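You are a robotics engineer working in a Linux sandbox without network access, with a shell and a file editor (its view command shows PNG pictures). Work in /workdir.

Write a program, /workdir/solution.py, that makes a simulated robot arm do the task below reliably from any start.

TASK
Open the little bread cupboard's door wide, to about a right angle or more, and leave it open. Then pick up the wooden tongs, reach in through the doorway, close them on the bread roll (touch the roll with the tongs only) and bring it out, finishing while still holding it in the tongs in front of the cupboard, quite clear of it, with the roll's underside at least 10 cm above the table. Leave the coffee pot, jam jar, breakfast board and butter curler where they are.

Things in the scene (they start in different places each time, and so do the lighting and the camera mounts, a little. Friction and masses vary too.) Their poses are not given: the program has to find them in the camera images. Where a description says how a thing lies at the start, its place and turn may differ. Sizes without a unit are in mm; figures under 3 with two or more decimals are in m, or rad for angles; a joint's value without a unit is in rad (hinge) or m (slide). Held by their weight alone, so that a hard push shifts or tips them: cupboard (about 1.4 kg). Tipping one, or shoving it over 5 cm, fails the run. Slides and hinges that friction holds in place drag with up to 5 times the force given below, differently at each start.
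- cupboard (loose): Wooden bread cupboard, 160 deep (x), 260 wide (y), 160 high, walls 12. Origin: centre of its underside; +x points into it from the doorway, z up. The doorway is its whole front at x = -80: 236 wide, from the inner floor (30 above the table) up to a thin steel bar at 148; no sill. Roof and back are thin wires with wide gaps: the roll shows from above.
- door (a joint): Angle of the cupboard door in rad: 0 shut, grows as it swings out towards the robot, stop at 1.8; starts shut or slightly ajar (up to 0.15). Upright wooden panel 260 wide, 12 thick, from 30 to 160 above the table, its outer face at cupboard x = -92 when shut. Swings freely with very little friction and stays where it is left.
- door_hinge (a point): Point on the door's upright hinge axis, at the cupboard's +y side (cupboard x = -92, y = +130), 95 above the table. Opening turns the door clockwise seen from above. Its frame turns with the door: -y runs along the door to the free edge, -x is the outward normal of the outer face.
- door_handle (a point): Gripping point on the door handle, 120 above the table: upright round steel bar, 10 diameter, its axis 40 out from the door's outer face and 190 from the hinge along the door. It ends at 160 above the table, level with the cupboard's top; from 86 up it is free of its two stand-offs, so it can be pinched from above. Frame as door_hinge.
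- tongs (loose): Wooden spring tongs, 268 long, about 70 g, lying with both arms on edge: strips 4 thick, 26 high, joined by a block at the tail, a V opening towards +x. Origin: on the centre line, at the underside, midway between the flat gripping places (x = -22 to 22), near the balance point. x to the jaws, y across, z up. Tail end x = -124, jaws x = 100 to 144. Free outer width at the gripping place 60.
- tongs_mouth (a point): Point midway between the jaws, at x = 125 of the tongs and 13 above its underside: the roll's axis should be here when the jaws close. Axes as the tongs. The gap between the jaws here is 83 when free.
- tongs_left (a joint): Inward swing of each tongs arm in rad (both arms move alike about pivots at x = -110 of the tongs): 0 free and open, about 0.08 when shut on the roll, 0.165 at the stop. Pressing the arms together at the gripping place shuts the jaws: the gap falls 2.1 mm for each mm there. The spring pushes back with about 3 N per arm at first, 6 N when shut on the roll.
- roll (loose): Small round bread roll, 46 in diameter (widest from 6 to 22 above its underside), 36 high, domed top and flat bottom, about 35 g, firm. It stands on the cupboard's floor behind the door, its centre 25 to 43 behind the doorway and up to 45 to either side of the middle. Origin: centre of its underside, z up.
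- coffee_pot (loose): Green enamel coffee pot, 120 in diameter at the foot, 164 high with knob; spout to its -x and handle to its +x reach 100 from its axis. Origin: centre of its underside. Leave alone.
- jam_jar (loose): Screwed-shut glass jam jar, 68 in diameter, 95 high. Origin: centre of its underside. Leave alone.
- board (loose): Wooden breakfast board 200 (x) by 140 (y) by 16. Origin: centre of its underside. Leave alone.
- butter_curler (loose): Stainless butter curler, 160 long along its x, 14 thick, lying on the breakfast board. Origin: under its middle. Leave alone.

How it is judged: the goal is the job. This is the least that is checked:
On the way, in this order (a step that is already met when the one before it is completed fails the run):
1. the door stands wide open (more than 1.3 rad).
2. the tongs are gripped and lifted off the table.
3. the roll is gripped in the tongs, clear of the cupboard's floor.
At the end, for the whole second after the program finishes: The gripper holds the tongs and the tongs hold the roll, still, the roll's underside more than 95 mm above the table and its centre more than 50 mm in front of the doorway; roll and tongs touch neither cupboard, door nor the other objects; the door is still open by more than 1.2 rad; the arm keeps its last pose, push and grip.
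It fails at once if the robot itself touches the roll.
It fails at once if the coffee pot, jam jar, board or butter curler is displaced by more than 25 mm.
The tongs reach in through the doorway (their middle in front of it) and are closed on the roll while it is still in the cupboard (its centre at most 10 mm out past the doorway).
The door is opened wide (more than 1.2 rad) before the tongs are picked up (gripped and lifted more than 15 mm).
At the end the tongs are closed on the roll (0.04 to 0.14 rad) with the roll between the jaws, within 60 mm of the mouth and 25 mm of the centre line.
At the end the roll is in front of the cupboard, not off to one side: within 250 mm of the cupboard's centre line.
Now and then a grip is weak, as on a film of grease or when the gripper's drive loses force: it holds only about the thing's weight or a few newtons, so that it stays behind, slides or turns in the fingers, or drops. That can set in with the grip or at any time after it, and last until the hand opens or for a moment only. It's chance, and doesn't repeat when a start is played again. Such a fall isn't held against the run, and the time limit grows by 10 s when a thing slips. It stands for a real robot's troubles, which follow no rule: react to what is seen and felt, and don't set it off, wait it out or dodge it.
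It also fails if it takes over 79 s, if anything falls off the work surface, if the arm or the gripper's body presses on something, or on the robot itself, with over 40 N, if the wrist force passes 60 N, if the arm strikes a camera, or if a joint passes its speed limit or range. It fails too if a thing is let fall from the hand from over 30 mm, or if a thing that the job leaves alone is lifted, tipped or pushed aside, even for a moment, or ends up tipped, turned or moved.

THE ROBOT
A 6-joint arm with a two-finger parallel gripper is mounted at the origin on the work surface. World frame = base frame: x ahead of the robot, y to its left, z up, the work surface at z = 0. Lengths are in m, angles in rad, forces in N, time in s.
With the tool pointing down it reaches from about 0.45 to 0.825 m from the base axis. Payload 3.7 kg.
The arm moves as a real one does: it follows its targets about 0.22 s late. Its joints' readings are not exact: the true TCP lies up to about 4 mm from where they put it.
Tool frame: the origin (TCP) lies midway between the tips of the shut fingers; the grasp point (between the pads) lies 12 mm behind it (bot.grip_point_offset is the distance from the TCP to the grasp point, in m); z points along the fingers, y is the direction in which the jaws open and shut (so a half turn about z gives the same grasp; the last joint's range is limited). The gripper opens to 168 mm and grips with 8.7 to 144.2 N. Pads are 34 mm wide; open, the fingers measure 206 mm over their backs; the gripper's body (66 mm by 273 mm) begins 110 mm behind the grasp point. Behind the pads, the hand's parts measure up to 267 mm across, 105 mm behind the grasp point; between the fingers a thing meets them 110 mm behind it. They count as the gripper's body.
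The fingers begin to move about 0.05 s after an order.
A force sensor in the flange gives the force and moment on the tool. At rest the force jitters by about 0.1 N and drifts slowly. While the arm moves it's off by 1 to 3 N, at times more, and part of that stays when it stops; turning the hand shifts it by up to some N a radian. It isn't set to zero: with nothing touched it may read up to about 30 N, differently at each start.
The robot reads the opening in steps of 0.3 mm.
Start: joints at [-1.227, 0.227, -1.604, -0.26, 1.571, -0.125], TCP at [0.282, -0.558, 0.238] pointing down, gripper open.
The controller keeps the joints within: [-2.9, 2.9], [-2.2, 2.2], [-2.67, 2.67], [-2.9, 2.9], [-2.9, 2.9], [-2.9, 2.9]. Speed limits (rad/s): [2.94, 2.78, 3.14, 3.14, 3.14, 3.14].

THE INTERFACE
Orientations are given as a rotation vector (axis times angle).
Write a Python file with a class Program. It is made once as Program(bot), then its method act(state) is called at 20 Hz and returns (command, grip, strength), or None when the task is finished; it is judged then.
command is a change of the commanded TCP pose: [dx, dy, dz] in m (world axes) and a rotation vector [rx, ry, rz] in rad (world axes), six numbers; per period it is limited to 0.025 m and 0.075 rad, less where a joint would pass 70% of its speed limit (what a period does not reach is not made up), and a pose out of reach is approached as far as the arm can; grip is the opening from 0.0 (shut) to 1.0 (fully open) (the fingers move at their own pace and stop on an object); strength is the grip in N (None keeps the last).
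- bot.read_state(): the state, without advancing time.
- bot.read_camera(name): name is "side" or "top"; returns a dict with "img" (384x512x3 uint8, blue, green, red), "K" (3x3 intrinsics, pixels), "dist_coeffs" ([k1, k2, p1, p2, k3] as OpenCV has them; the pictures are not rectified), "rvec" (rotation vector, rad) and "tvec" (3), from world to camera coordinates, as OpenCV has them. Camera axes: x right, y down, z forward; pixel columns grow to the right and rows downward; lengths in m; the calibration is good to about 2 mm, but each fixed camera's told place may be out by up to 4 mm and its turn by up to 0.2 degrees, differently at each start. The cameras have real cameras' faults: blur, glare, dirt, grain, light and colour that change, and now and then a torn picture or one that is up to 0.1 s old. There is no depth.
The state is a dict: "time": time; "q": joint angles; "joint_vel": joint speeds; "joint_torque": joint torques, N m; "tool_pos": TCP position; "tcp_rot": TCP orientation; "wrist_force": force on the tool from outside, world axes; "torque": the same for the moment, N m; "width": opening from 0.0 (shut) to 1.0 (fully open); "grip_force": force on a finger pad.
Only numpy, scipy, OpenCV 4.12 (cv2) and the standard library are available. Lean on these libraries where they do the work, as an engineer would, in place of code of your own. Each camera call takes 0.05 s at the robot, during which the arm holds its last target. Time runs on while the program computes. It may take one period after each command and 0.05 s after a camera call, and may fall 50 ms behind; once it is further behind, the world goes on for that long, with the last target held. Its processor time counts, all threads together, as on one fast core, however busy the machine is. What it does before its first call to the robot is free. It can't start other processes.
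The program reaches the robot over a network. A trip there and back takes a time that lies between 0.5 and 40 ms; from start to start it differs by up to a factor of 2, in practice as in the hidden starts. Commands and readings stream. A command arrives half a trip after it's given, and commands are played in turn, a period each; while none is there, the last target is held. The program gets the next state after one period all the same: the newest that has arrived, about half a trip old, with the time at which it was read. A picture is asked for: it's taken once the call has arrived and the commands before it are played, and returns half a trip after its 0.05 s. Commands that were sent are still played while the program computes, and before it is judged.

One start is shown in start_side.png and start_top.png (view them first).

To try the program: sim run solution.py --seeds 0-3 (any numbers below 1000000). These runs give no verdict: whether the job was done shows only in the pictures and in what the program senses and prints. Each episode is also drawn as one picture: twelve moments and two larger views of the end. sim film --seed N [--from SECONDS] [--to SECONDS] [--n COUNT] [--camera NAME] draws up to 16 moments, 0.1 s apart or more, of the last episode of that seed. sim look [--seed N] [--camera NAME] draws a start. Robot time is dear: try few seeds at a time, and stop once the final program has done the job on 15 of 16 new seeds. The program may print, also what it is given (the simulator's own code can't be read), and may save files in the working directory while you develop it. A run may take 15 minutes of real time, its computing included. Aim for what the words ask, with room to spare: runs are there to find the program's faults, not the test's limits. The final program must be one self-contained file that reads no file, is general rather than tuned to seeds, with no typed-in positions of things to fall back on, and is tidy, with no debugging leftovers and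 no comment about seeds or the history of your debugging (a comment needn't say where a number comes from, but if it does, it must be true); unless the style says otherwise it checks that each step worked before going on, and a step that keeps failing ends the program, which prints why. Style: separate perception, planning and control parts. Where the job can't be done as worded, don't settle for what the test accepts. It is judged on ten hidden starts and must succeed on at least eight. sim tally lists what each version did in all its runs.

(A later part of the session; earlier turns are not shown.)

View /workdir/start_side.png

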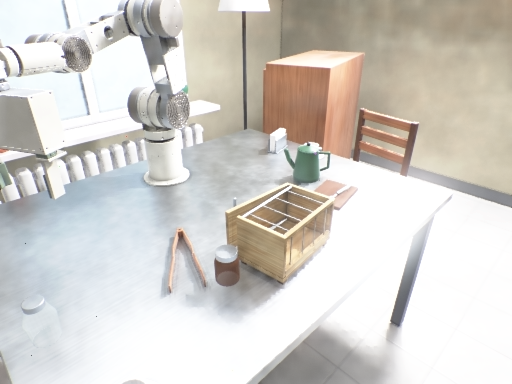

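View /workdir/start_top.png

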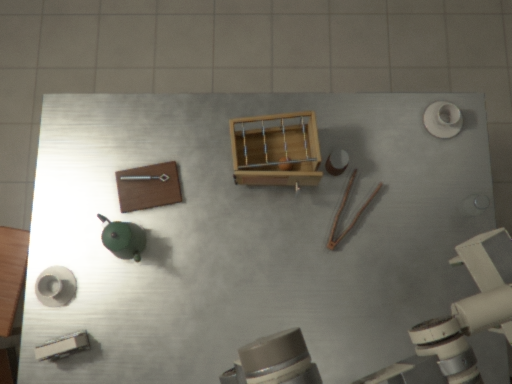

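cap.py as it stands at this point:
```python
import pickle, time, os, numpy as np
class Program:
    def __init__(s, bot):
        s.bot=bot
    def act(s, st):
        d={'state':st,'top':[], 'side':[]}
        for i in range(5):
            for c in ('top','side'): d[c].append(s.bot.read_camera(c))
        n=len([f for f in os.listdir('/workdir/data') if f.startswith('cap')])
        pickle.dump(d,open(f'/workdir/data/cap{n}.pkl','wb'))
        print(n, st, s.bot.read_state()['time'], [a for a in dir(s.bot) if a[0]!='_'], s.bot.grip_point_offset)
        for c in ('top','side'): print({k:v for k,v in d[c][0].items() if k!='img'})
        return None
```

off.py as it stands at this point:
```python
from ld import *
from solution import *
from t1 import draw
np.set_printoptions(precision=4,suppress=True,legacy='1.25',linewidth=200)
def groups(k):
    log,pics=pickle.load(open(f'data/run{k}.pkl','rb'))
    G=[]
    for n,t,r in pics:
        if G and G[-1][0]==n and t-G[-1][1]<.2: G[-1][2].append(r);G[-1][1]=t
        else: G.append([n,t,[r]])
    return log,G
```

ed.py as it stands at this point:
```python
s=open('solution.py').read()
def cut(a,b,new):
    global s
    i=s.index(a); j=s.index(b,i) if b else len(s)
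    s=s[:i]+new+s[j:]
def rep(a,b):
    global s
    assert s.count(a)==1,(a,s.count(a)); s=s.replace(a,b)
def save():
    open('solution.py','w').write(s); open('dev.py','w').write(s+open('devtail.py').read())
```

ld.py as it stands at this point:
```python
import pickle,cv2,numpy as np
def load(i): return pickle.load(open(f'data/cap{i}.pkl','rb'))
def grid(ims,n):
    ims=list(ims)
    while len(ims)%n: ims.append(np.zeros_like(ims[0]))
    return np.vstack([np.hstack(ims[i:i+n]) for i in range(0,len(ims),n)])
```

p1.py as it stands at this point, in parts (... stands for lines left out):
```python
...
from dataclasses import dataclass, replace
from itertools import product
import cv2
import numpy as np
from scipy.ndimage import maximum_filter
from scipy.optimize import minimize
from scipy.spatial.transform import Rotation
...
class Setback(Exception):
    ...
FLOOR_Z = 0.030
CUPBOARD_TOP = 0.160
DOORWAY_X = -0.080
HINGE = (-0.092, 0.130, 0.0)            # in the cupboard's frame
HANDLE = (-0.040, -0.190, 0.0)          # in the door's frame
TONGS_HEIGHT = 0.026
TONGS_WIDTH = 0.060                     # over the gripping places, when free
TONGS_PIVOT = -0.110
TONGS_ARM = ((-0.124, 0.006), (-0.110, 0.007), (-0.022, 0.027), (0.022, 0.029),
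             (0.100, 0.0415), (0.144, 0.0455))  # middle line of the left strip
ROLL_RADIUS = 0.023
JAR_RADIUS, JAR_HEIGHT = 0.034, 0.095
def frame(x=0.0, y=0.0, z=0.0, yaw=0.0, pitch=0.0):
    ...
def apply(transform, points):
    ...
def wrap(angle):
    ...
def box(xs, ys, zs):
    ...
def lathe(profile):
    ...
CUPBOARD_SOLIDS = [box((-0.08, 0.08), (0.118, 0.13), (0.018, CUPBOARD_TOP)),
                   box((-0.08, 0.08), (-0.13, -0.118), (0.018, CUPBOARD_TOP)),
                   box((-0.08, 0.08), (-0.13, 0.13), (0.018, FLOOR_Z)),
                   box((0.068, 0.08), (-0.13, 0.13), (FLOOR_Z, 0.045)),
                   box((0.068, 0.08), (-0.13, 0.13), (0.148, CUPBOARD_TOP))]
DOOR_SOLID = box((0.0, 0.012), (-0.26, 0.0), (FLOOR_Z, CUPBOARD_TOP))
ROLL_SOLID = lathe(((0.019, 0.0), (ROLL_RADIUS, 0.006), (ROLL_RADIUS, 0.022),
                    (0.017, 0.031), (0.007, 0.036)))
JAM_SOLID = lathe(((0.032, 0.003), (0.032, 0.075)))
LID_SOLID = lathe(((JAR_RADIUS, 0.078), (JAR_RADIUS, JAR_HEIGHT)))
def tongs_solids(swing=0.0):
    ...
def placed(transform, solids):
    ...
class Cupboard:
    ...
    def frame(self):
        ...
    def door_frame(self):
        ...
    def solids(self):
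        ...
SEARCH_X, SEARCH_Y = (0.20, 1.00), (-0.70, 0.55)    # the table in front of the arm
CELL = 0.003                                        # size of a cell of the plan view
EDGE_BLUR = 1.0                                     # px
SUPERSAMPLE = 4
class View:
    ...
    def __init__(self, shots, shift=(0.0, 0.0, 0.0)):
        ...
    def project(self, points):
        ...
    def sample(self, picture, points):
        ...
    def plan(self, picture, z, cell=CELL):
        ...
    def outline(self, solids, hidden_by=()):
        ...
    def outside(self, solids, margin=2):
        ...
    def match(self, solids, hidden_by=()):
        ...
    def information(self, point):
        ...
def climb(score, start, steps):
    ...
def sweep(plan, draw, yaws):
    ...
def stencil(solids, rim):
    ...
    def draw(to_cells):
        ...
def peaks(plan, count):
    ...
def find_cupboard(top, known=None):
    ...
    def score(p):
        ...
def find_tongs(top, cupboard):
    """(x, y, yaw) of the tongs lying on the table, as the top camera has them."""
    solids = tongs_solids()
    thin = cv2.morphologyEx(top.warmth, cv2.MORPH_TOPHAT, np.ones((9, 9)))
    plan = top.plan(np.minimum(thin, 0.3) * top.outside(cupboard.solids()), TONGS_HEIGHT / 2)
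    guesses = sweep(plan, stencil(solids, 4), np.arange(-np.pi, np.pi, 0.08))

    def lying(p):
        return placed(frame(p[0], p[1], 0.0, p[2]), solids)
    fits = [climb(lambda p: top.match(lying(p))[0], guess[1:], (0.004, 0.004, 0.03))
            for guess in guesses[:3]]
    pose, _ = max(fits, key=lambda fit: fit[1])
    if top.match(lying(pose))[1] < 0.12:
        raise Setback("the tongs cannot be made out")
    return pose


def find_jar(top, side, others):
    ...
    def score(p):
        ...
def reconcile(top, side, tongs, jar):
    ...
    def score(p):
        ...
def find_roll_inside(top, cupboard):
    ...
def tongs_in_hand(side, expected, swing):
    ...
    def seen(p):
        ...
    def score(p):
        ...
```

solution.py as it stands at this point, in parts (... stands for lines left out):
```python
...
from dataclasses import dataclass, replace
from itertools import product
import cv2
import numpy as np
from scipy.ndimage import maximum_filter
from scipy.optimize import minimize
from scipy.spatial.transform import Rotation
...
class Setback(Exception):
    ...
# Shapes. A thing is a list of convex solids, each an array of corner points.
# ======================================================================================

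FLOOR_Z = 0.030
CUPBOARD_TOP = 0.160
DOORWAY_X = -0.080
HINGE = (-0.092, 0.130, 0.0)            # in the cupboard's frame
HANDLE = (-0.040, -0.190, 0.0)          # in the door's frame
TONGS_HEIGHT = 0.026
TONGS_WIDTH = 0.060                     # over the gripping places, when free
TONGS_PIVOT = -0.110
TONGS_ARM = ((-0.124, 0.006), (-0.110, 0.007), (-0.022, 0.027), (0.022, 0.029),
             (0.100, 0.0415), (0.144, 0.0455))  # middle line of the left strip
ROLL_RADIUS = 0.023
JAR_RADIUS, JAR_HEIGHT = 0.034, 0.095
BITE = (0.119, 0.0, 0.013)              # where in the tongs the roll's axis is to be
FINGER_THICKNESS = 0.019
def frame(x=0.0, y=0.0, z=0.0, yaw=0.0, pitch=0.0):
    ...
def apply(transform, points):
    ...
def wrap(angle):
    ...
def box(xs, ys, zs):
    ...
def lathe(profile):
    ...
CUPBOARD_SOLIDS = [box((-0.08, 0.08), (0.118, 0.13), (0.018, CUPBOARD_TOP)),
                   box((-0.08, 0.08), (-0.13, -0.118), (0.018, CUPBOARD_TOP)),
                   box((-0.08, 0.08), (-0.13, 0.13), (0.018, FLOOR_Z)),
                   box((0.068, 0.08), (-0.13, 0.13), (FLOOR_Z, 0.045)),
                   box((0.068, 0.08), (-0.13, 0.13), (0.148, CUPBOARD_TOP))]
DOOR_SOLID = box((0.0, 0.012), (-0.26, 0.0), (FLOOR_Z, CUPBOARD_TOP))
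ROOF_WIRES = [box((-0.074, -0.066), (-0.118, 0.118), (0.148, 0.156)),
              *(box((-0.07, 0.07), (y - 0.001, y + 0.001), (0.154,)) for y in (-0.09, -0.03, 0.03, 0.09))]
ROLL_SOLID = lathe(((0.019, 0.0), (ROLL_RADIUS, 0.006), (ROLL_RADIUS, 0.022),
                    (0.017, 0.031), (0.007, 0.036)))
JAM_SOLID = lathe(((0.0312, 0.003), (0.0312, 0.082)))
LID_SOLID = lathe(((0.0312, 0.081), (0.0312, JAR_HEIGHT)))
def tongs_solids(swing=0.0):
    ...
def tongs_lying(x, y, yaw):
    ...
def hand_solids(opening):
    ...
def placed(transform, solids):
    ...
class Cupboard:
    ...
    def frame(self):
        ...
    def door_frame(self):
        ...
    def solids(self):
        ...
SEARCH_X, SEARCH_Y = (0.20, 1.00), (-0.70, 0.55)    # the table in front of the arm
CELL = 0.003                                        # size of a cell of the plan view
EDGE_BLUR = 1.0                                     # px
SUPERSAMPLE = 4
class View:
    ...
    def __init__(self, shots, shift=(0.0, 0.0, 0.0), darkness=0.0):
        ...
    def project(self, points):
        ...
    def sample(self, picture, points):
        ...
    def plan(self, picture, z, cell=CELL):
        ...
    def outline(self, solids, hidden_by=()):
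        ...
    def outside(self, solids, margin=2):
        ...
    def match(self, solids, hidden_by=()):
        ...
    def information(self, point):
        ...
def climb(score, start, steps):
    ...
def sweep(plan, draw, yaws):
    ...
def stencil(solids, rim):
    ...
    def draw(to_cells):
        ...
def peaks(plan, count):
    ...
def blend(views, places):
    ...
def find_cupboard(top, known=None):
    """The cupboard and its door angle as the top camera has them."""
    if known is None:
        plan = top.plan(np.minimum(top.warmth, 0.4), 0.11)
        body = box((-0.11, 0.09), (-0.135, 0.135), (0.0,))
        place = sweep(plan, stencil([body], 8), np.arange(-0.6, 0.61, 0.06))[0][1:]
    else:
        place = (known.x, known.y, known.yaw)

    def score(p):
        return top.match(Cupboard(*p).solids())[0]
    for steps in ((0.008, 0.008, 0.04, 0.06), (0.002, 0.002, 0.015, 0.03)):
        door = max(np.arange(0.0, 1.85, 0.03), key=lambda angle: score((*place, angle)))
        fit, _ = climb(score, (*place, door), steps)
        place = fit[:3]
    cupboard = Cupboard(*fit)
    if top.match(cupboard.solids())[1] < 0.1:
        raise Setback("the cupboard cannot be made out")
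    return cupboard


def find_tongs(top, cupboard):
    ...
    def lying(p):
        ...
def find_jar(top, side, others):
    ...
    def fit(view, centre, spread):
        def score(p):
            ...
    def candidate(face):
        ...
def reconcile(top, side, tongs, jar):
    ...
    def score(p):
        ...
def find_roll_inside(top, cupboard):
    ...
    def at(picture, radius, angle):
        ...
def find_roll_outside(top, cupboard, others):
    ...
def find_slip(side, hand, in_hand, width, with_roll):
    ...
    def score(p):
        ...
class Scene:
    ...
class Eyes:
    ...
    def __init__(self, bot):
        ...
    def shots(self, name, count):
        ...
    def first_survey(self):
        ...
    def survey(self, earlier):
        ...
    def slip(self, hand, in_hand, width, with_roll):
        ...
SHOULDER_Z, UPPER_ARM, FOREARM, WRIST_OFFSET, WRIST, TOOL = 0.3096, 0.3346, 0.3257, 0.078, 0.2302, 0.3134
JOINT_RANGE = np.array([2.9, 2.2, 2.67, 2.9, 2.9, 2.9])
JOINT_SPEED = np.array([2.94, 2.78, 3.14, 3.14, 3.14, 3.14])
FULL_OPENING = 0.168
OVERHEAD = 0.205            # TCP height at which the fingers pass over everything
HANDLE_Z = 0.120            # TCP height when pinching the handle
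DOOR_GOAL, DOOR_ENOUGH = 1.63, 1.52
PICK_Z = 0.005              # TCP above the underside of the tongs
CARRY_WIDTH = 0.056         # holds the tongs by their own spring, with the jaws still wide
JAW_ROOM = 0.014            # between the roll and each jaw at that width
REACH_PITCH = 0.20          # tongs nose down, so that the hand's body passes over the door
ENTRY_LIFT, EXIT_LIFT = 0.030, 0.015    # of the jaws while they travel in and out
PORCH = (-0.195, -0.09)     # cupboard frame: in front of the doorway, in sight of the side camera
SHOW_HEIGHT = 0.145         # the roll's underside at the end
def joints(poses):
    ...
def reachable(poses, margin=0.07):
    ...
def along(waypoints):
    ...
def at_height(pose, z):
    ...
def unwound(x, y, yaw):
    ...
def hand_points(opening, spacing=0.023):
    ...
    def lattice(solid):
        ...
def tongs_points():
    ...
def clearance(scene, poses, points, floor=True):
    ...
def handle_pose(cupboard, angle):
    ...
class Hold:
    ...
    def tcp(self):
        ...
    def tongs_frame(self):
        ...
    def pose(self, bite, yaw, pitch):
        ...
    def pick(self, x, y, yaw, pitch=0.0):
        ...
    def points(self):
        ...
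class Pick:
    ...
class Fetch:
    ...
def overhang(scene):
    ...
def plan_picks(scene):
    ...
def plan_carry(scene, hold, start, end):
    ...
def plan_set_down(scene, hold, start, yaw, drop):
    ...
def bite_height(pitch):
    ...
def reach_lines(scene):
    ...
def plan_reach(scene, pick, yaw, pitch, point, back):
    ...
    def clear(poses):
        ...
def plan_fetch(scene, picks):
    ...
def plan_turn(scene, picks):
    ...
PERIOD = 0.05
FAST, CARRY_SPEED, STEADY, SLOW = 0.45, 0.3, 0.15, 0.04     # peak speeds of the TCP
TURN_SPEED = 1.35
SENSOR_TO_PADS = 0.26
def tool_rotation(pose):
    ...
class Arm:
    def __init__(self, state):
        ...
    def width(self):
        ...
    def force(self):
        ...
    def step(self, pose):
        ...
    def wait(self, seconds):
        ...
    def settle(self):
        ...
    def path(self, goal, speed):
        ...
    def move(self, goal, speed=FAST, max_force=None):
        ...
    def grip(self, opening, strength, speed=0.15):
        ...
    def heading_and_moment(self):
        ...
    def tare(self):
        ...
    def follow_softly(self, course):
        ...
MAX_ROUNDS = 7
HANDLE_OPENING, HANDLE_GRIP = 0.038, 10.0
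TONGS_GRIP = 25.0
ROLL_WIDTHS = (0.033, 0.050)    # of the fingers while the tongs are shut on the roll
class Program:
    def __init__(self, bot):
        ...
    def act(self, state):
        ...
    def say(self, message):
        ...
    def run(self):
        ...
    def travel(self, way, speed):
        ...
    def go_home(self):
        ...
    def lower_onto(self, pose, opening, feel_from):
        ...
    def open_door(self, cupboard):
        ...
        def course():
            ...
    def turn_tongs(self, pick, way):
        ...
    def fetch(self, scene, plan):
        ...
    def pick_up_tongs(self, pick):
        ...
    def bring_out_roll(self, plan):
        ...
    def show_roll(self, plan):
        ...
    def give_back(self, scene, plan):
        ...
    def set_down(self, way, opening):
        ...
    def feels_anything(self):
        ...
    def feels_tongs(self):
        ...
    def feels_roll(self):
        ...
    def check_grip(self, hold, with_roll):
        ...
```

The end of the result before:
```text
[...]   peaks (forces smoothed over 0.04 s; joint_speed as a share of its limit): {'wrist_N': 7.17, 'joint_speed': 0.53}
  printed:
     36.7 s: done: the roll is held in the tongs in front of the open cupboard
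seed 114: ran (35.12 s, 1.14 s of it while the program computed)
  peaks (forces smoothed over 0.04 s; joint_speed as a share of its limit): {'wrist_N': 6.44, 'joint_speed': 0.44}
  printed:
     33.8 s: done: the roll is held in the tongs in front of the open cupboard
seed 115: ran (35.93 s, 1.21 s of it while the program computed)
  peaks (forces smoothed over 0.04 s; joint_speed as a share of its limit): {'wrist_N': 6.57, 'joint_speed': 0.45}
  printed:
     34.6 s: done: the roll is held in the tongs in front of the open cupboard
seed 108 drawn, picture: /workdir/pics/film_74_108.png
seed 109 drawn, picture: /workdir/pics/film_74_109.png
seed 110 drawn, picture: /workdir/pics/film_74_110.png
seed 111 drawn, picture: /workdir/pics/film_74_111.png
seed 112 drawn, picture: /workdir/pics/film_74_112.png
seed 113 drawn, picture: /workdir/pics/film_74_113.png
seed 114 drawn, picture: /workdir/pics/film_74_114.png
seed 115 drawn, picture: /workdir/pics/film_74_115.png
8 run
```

```bash
cd /workdir; sim run cap.py --seeds 101 | grep -c . ; sim run cap.py --seeds 106 | grep -c .; python3 - <<'E'
from off import *
out=[]
for i in (12,13):
    d=load(i);top=View(d['top']);c=find_cupboard(top);print(c,top.match(c.solids()))
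    plan = top.plan(np.minimum(top.warmth, 0.4), 0.11)
    print(np.array(sweep(plan, stencil([box((-0.11, 0.09), (-0.135, 0.135), (0.0,))], 8), np.arange(-0.6, 0.61, 0.06))[:3]))
    W=np.s_[70:300,100:400]
    out+=[draw(top,c.solids(),W,2),cv2.resize(cv2.cvtColor((top.warmth[W]*280+30).clip(0,255).astype('u1'),cv2.COLOR_GRAY2BGR),None,fx=2,fy=2)]
cv2.imwrite('m.png',grid(out,2))
E
```

View /workdir/m.png

View /workdir/pics/film_66_101.png

```text
14
14
Cupboard(x=0.7038229029316473, y=-0.11421058952752533, yaw=0.019997585470363954, door=0.1909024740811583) (1.5217732739930803, 0.11338951501158534)
[[185.8582   0.716   -0.118    0.06  ]
 [185.8346   0.719   -0.118   -0.    ]
 [178.3148   0.719   -0.115   -0.06  ]]
Cupboard(x=0.7045059625307134, y=0.00022605599556684616, yaw=-0.009569077596475418, door=0.18546751960850247) (1.853102585696241, 0.13890560688320608)
[[186.0525   0.716   -0.001   -0.    ]
 [182.6282   0.719   -0.001   -0.06  ]
 [179.0459   0.716   -0.001    0.06  ]]
```

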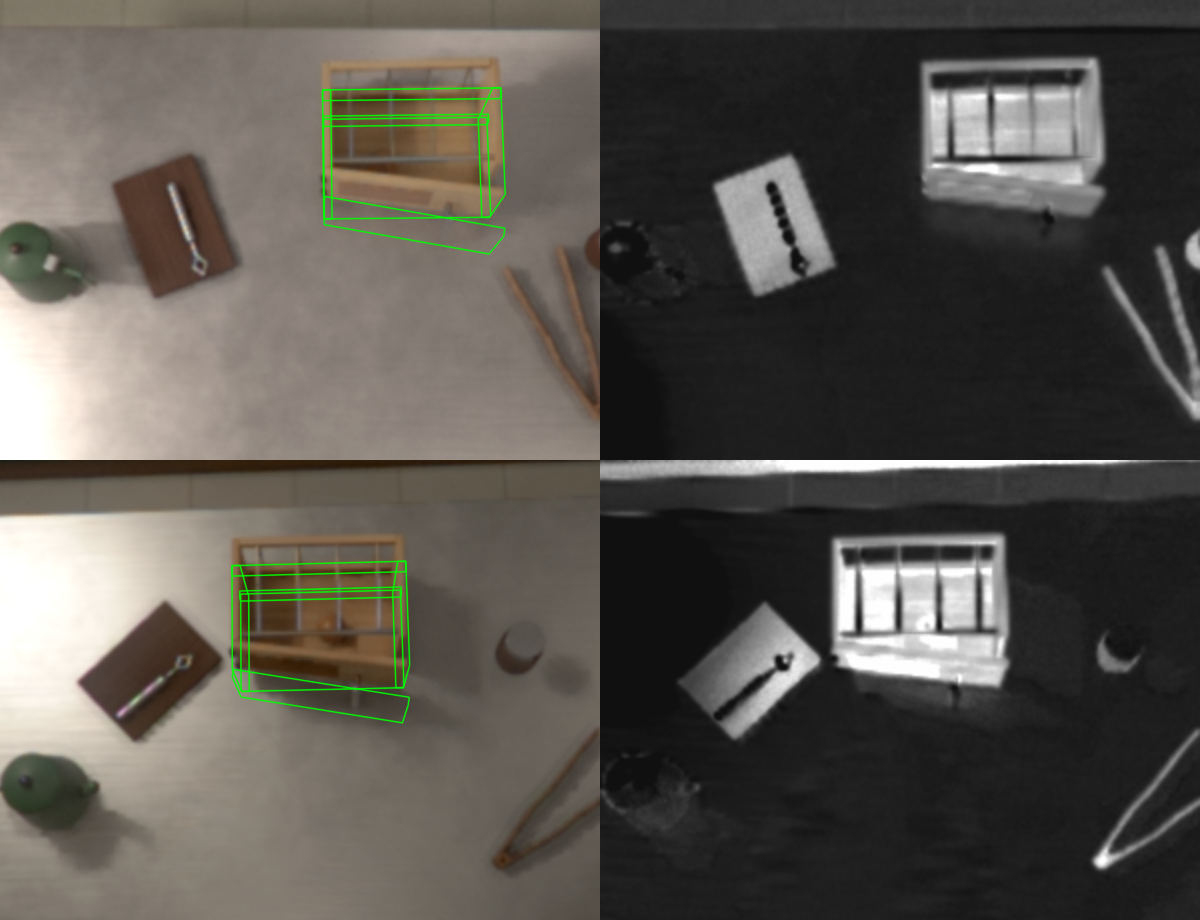

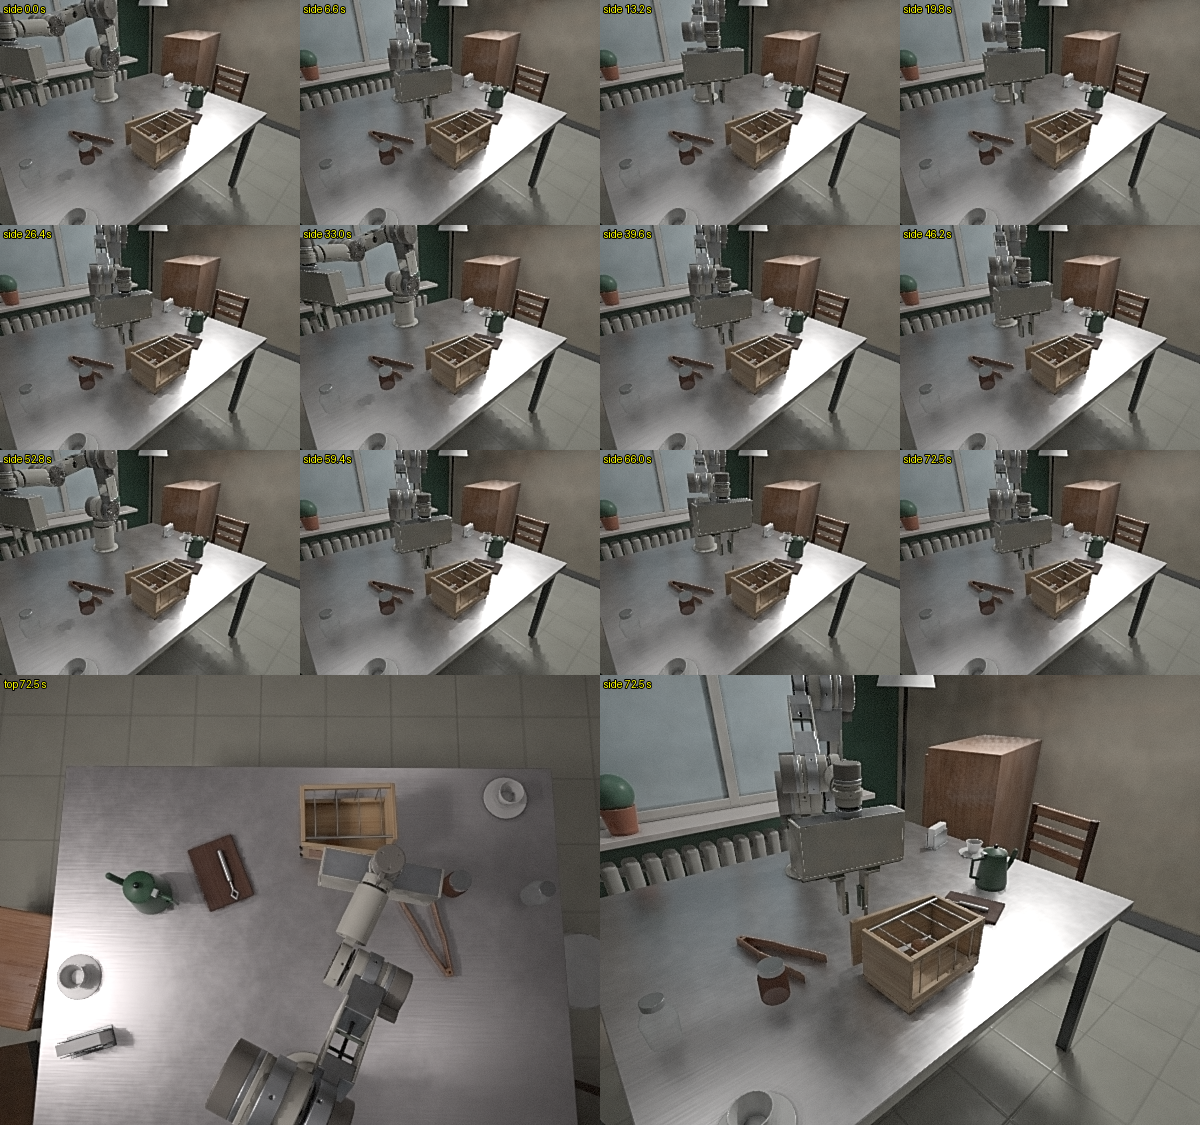

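```bash
cd /workdir; cp solution.py old.py; python3 - <<'E'
from ed import *
cut('''    for steps in ((0.008, 0.008, 0.04, 0.06)''','''    cupboard = Cupboard(*fit)''','''
    def settle_from(place):
        for steps in ((0.005, 0.005, 0.03, 0.05), (0.002, 0.002, 0.015, 0.03)):
            door = max(np.arange(0.0, 1.85, 0.03), key=lambda angle: score((*place, angle)))
            fit, value = climb(score, (*place, door), steps)
            place = fit[:3]
        return fit, value
    # Rails, floor and door give several parallel edges, so places all along the depth are tried.
    shifts = product(np.arange(-0.03, 0.071, 0.004), (-0.005, 0.0, 0.005), (-0.04, 0.0, 0.04))
    nearby = max((np.add(place, shift) for shift in shifts), key=lambda p: score((*p, door)))
    fit, _ = max(settle_from(place), settle_from(nearby), key=lambda result: result[1])
''')
rep('''        place = sweep(plan, stencil([body], 8), np.arange(-0.6, 0.61, 0.06))[0][1:]
    else:
        place = (known.x, known.y, known.yaw)
''','''        place, door = sweep(plan, stencil([body], 8), np.arange(-0.6, 0.61, 0.06))[0][1:], DOOR_AJAR
    else:
        place, door = (known.x, known.y, known.yaw), known.door
''')
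rep('''HANDLE = (''','''DOOR_AJAR = 0.075                       # middle of the door's range at the start
HANDLE = (''')
rep('[1] < 0.1:','[1] < 0.12:')
save()
E
python3 - <<'E'
from off import *
import old,time
S=[(f'c{i}',load(i)['top']) for i in range(14)]+[(k,groups(k)[1][0][2]) for k in list(range(15,25))+list(range(28,44))]
for k,sh in S:
    top=View(sh);t=time.process_time();c=find_cupboard(top);t=time.process_time()-t;o=old.find_cupboard(top)
    plan = top.plan(np.minimum(top.warmth, 0.4), 0.11)
    g=sweep(plan, stencil([box((-0.11, 0.09), (-0.135, 0.135), (0.0,))], 8), np.arange(-0.6, 0.61, 0.06))[0][1:]
    print(k,np.array([c.x,c.y,c.yaw,c.door]),'vs old',(np.array([c.x-o.x,c.y-o.y,c.yaw-o.yaw,c.door-o.door])*1e3).round(),'vs coarse',((np.array([c.x,c.y,c.yaw])-g)*1e3).round(),round(top.match(c.solids())[1],2),round(t,2))
E
```

```text
c0 [ 0.7105 -0.0543 -0.1748  0.1005] vs old [-0.  0. -0. -3.] vs coarse [-9.  1.  5.] 0.27 0.51
c1 [ 0.7047 -0.0257  0.1593  0.0273] vs old [0. 0. 1. 1.] vs coarse [ -8.   2. -21.] 0.23 0.52
c2 [ 0.7096  0.088  -0.1446  0.0148] vs old [ 0.  0. -3.  1.] vs coarse [-6. -4. 35.] 0.33 0.54
c3 [0.722  0.0468 0.0381 0.0234] vs old [-0.  0. -1. -0.] vs coarse [-9. -0. 38.] 0.31 0.52
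c4 [ 0.7236 -0.0317 -0.1503  0.0452] vs old [ 0.  0. -4. -2.] vs coarse [-7. -1. 30.] 0.32 0.52
c5 [ 0.732   0.0199 -0.076   0.1389] vs old [ 0.  0.  0. -1.] vs coarse [-11.  -0.  44.] 0.25 0.51
c6 [ 0.6862  0.074  -0.0406  0.0132] vs old [-0.  0.  0.  0.] vs coarse [-6. -3. 19.] 0.28 0.5
c7 [ 0.711  -0.0134 -0.0931  0.0939] vs old [-0.  0. -0. -0.] vs coarse [-8. -0. 27.] 0.33 0.5
c8 [ 0.7215 -0.006   0.1019  0.0933] vs old [-0. -0.  0.  0.] vs coarse [-7.  1. 42.] 0.31 0.5
c9 [ 0.6581 -0.1441  0.0954  0.1228] vs old [-0. -0. -1. -1.] vs coarse [-4.  4. 35.] 0.23 0.5
c10 [ 0.7332  0.0536 -0.1257  0.0545] vs old [ 0.  0. -1. -0.] vs coarse [-7. -2. -6.] 0.34 0.53
c11 [ 0.682  -0.1108 -0.1683  0.1289] vs old [-0.  0.  0. -0.] vs coarse [-7.  1. 12.] 0.24 0.51
c12 [ 0.7492 -0.1127  0.0338  0.1391] vs old [ 45.   1.  14. -52.] vs coarse [ 33.   5. -26.] 0.26 0.5
c13 [ 0.7491  0.0004 -0.0148  0.1254] vs old [ 45.   0.  -5. -60.] vs coarse [ 33.   1. -15.] 0.36 0.52
15 [ 0.6885 -0.0167 -0.1595  0.0278] vs old [-0.  0.  0. -2.] vs coarse [-6.  2. 21.] 0.29 0.52
16 [ 0.7439 -0.0605 -0.0847  0.1536] vs old [ 0.  0. -1.  1.] vs coarse [-11.   0. -25.] 0.28 0.51
17 [0.7129 0.0319 0.1321 0.0318] vs old [ 0.  0.  1. -0.] vs coarse [-12.  -0.  12.] 0.28 0.52
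18 [ 0.6444  0.1515 -0.1175  0.0498] vs old [ 0.  0.  1. -0.] vs coarse [-3. -3.  2.] 0.3 0.52
19 [ 0.7457  0.0412 -0.039   0.059 ] vs old [0. 0. 1. 1.] vs coarse [-9.  0. 21.] 0.29 0.53
20 [ 0.7354 -0.0638 -0.0574  0.0926] vs old [ 0. -0. -1. -1.] vs coarse [-8.  0.  3.] 0.33 0.52
21 [ 0.7258 -0.0029 -0.1509  0.1029] vs old [-0.  0.  0.  0.] vs coarse [ -8.  -2. -31.] 0.27 0.51
22 [ 0.6269  0.0758 -0.1513  0.0535] vs old [ 0. -0.  2.  0.] vs coarse [-5. -4. 29.] 0.32 0.5
23 [0.6702 0.0037 0.0095 0.13  ] vs old [-0. -0. -4. -3.] vs coarse [-7. -1. 10.] 0.29 0.49
24 [ 0.7126  0.1277 -0.1467  0.0696] vs old [ 0. -0.  0.  4.] vs coarse [-6. -3. 33.] 0.26 0.51
28 [0.6259 0.0293 0.0534 0.1177] vs old [ 0. -0.  1.  0.] vs coarse [-6.  0. 53.] 0.28 0.48
29 [ 0.6447 -0.1223 -0.0453  0.0381] vs old [ 0. -0. -1.  3.] vs coarse [-8.  5. 15.] 0.25 0.48
30 [ 0.6885 -0.0288 -0.1381  0.09  ] vs old [ 0.  0. -0.  3.] vs coarse [-4. -1. 42.] 0.3 0.49
31 [ 0.7038 -0.0383 -0.003   0.0517] vs old [-0.  0. -1. -1.] vs coarse [-6.  2. -3.] 0.35 0.5
32 [ 0.6756 -0.0316  0.0764  0.0895] vs old [ 0.  0. -2. -1.] vs coarse [-7.  2. 16.] 0.28 0.5
33 [ 0.7117 -0.0645 -0.0877  0.0145] vs old [ 0. -0. -1.  1.] vs coarse [ -7.   3. -28.] 0.31 0.5
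34 [ 0.7327  0.0205 -0.1621  0.1384] vs old [0. 0. 2. 0.] vs coarse [-7. -2. 18.] 0.29 0.52
35 [ 0.6449  0.0093 -0.0604  0.135 ] vs old [0. 0. 1. 2.] vs coarse [-5. -2. -0.] 0.29 0.53
36 [ 0.7258 -0.0062  0.0338  0.0195] vs old [0. 0. 0. 2.] vs coarse [ -8.   1. -26.] 0.33 0.5
37 [ 0.6756 -0.0316  0.0764  0.0895] vs old [ 0.  0. -2. -1.] vs coarse [-7.  2. 16.] 0.28 0.49
38 [0.6381 0.0559 0.0602 0.0829] vs old [-0.  0. -0. -2.] vs coarse [-3. -0. 60.] 0.31 0.49
39 [ 0.7454 -0.0284 -0.0099  0.0981] vs old [-0.  0.  1.  0.] vs coarse [-10.  -0. -10.] 0.3 0.52
40 [ 0.636  -0.0327 -0.0876  0.0293] vs old [ 0.  0.  0. -0.] vs coarse [ -5.   1. -28.] 0.33 0.54
41 [ 0.6451 -0.0528 -0.0645  0.0131] vs old [-0. -0. -0.  1.] vs coarse [-8.  2. -4.] 0.26 0.51
42 [0.6512 0.0559 0.1636 0.0387] vs old [-0.  0. -0. -0.] vs coarse [ -8.  -0. -16.] 0.27 0.53
43 [ 0.6836 -0.0375 -0.0388  0.0114] vs old [ 0. -0. -0.  3.] vs coarse [-5.  3. 21.] 0.28 0.51
```

```bash
cd /workdir; md5sum solution.py; for s in 101 106 200-207 208-215; do sim run solution.py --seeds $s | grep -v "drawn\|printed"; done; ls pics | grep -E "film_.*_(2[01][0-9]|101|106)\.png"
```

```text
23d4ba9a88f8baf7dfbb0253259c1b3c  solution.py
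seed 101: ran (36.13 s, 1.51 s of it while the program computed)
  peaks (forces smoothed over 0.04 s; joint_speed as a share of its limit): {'wrist_N': 6.94, 'joint_speed': 0.43}
     34.8 s: done: the roll is held in the tongs in front of the open cupboard
1 run
seed 106: ran (35.85 s, 1.32 s of it while the program computed)
  peaks (forces smoothed over 0.04 s; joint_speed as a share of its limit): {'wrist_N': 6.82, 'joint_speed': 0.43}
     34.5 s: done: the roll is held in the tongs in front of the open cupboard
1 run
seed 200: ran (36.71 s, 1.42 s of it while the program computed)
  peaks (forces smoothed over 0.04 s; joint_speed as a share of its limit): {'wrist_N': 6.45, 'joint_speed': 0.45}
     35.4 s: done: the roll is held in the tongs in front of the open cupboard
seed 201: ran (38.52 s, 1.39 s of it while the program computed)
  peaks (forces smoothed over 0.04 s; joint_speed as a share of its limit): {'wrist_N': 6.29, 'joint_speed': 0.46}
     37.2 s: done: the roll is held in the tongs in front of the open cupboard
seed 202: ran (37.1 s, 1.43 s of it while the program computed)
  peaks (forces smoothed over 0.04 s; joint_speed as a share of its limit): {'wrist_N': 6.57, 'joint_speed': 0.54}
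     35.8 s: done: the roll is held in the tongs in front of the open cupboard
seed 203: ran (36.65 s, 1.48 s of it while the program computed)
  peaks (forces smoothed over 0.04 s; joint_speed as a share of its limit): {'wrist_N': 7.41, 'joint_speed': 0.53}
     35.4 s: done: the roll is held in the tongs in front of the open cupboard
seed 204: ran (37.62 s, 1.38 s of it while the program computed)
  peaks (forces smoothed over 0.04 s; joint_speed as a share of its limit): {'wrist_N': 6.05, 'joint_speed': 0.49}
     36.3 s: done: the roll is held in the tongs in front of the open cupboard
seed 205: ran (35.47 s, 1.39 s of it while the program computed)
  peaks (forces smoothed over 0.04 s; joint_speed as a share of its limit): {'wrist_N': 6.79, 'joint_speed': 0.44}
     34.2 s: done: the roll is held in the tongs in front of the open cupboard
seed 206: ran (37.32 s, 1.38 s of it while the program computed)
  peaks (forces smoothed over 0.04 s; joint_speed as a share of its limit): {'wrist_N': 6.64, 'joint_speed': 0.46}
     36.0 s: done: the roll is held in the tongs in front of the open cupboard
seed 207: ran (36.83 s, 1.4 s of it while the program computed)
  peaks (forces smoothed over 0.04 s; joint_speed as a share of its limit): {'wrist_N': 6.8, 'joint_speed': 0.45}
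     35.5 s: done: the roll is held in the tongs in front of the open cupboard
8 run
seed 208: ran (36.86 s, 1.38 s of it while the program computed)
  peaks (forces smoothed over 0.04 s; joint_speed as a share of its limit): {'wrist_N': 6.27, 'joint_speed': 0.43}
     35.6 s: done: the roll is held in the tongs in front of the open cupboard
seed 209: ran (39.48 s, 1.5 s of it while the program computed)
  peaks (forces smoothed over 0.04 s; joint_speed as a share of its limit): {'wrist_N': 6.01, 'joint_speed': 0.52}
     38.2 s: done: the roll is held in the tongs in front of the open cupboard
seed 210: ran (36.78 s, 1.34 s of it while the program computed)
  peaks (forces smoothed over 0.04 s; joint_speed as a share of its limit): {'wrist_N': 5.72, 'joint_speed': 0.49}
     35.5 s: done: the roll is held in the tongs in front of the open cupboard
seed 211: ran (36.33 s, 1.33 s of it while the program computed)
  peaks (forces smoothed over 0.04 s; joint_speed as a share of its limit): {'wrist_N': 5.62, 'joint_speed': 0.45}
     35.0 s: done: the roll is held in the tongs in front of the open cupboard
seed 212: ran (36.05 s, 1.48 s of it while the program computed)
  peaks (forces smoothed over 0.04 s; joint_speed as a share of its limit): {'wrist_N': 6.7, 'joint_speed': 0.54}
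     34.8 s: done: the roll is held in the tongs in front of the open cupboard
seed 213: ran (36.78 s, 1.36 s of it while the program computed)
  peaks (forces smoothed over 0.04 s; joint_speed as a share of its limit): {'wrist_N': 5.98, 'joint_speed': 0.49}
     35.5 s: done: the roll is held in the tongs in front of the open cupboard
seed 214: ran (35.98 s, 1.34 s of it while the program computed)
  peaks (forces smoothed over 0.04 s; joint_speed as a share of its limit): {'wrist_N': 6.53, 'joint_speed': 0.48}
     34.7 s: done: the roll is held in the tongs in front of the open cupboard
seed 215: ran (35.08 s, 1.35 s of it while the program computed)
  peaks (forces smoothed over 0.04 s; joint_speed as a share of its limit): {'wrist_N': 6.84, 'joint_speed': 0.41}
     33.8 s: done: the roll is held in the tongs in front of the open cupboard
8 run
film_66_101.png
film_66_106.png
film_77_101.png
film_78_106.png
film_86_200.png
film_86_201.png
film_86_202.png
film_86_203.png
film_86_204.png
film_86_205.png
film_86_206.png
film_86_207.png
film_94_208.png
film_94_209.png
film_94_210.png
film_94_211.png
film_94_212.png
film_94_213.png
film_94_214.png
film_94_215.png
```

```bash
cd /workdir; python3 - <<'E'
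from ld import *
import glob
E,Dv=[],[]
for s in range(200,216):
    im=cv2.imread(glob.glob(f'pics/film_*_{s}.png')[0])
    e=im[675+40:675+360,600+170:600+540].copy();cv2.putText(e,str(s),(5,310),0,.6,(0,0,255),2);E.append(e)
    a,b=[cv2.cvtColor(x,cv2.COLOR_BGR2GRAY)[55:195,70:270] for x in (im[:225,:300],im[450:675,900:1200])]
    Dv.append(cv2.resize(np.dstack([b,b,a]),None,fx=2.2,fy=2.2,interpolation=cv2.INTER_CUBIC))
cv2.imwrite('m.png',grid(E,4));cv2.imwrite('m2.png',grid(Dv,4))
E
sim tally | tail -25; grep -n -i "seed\|debug\|trace\|pickle\|open(" solution.py; wc -l solution.py
```

View /workdir/m.png

View /workdir/m2.png

```text
versions 1-10: 39 runs
version 11, fC.py: 1 runs, on seeds 20; peak wrist force 7 N, highest fall 0 mm, largest shift of a thing to be left alone 0 mm
version 12, fE.py: 1 runs, on seeds 21; peak wrist force 6 N, highest fall 63 mm, largest shift of a thing to be left alone 0 mm
version 13, fB.py: 1 runs, on seeds 19; peak wrist force 7 N, highest fall 23 mm, largest shift of a thing to be left alone 0 mm
version 14, fC.py: 1 runs, on seeds 20; peak wrist force 7 N, highest fall 3 mm, largest shift of a thing to be left alone 0 mm
version 15, fD.py: 1 runs, on seeds 22; peak wrist force 15 N, highest fall 29 mm, largest shift of a thing to be left alone 0 mm
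version 16, fD.py: 1 runs, on seeds 22; peak wrist force 6 N, highest fall 19 mm, largest shift of a thing to be left alone 0 mm
version 17, dev.py: 8 runs, on seeds 23-30; peak wrist force 7 N, highest fall 2 mm, largest shift of a thing to be left alone 0 mm
version 18, dev.py: 5 runs, on seeds 26,31-34; peak wrist force 6 N, highest fall 0 mm, largest shift of a thing to be left alone 0 mm
version 19, fF.py: 1 runs, on seeds 35; peak wrist force 7 N, highest fall 0 mm, largest shift of a thing to be left alone 0 mm
version 20, fB.py: 1 runs, on seeds 36; peak wrist force 7 N, highest fall 4 mm, largest shift of a thing to be left alone 0 mm
version 21, solution.py: 16 runs, on seeds 100-115; peak wrist force 7 N, highest fall 0 mm, largest shift of a thing to be left alone 0 mm
version 22, solution.py as it stands: 18 runs, on seeds 101,106,200-215; peak wrist force 7 N, highest fall 0 mm, largest shift of a thing to be left alone 0 mm
1035 solution.py
```

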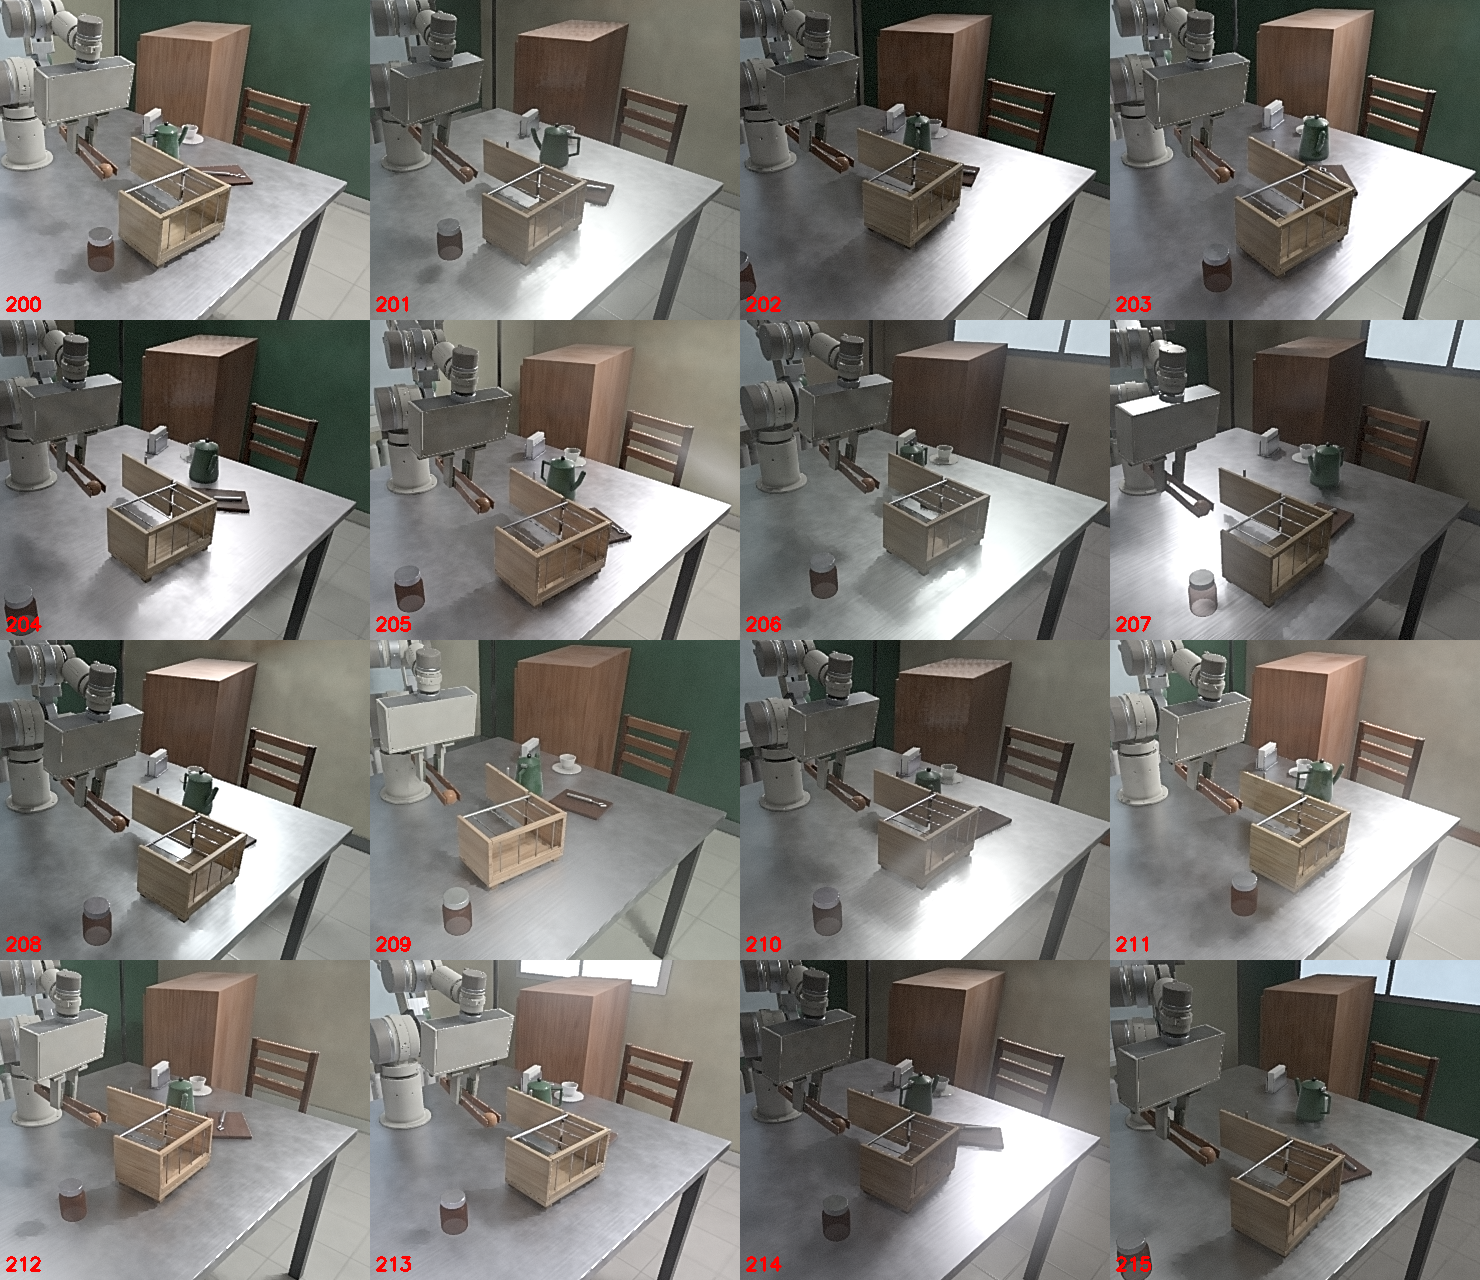

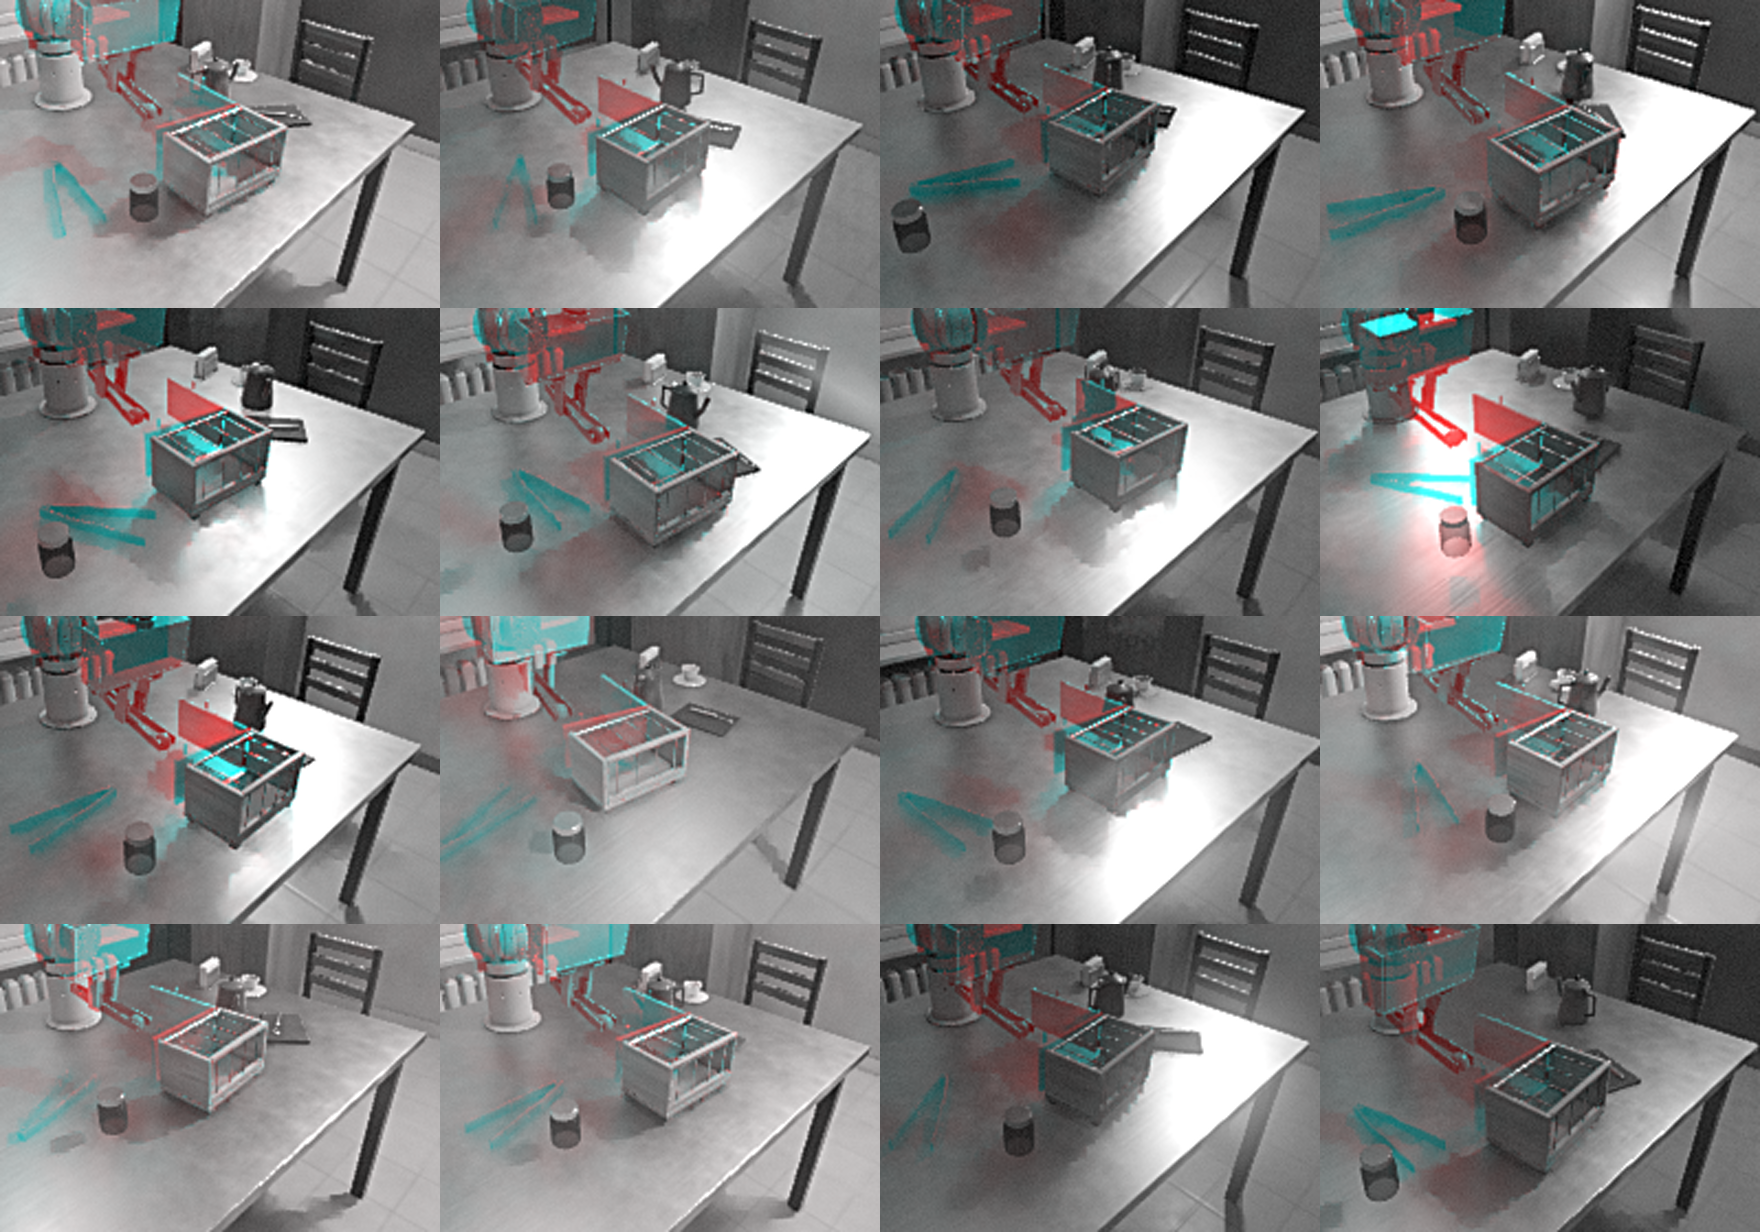

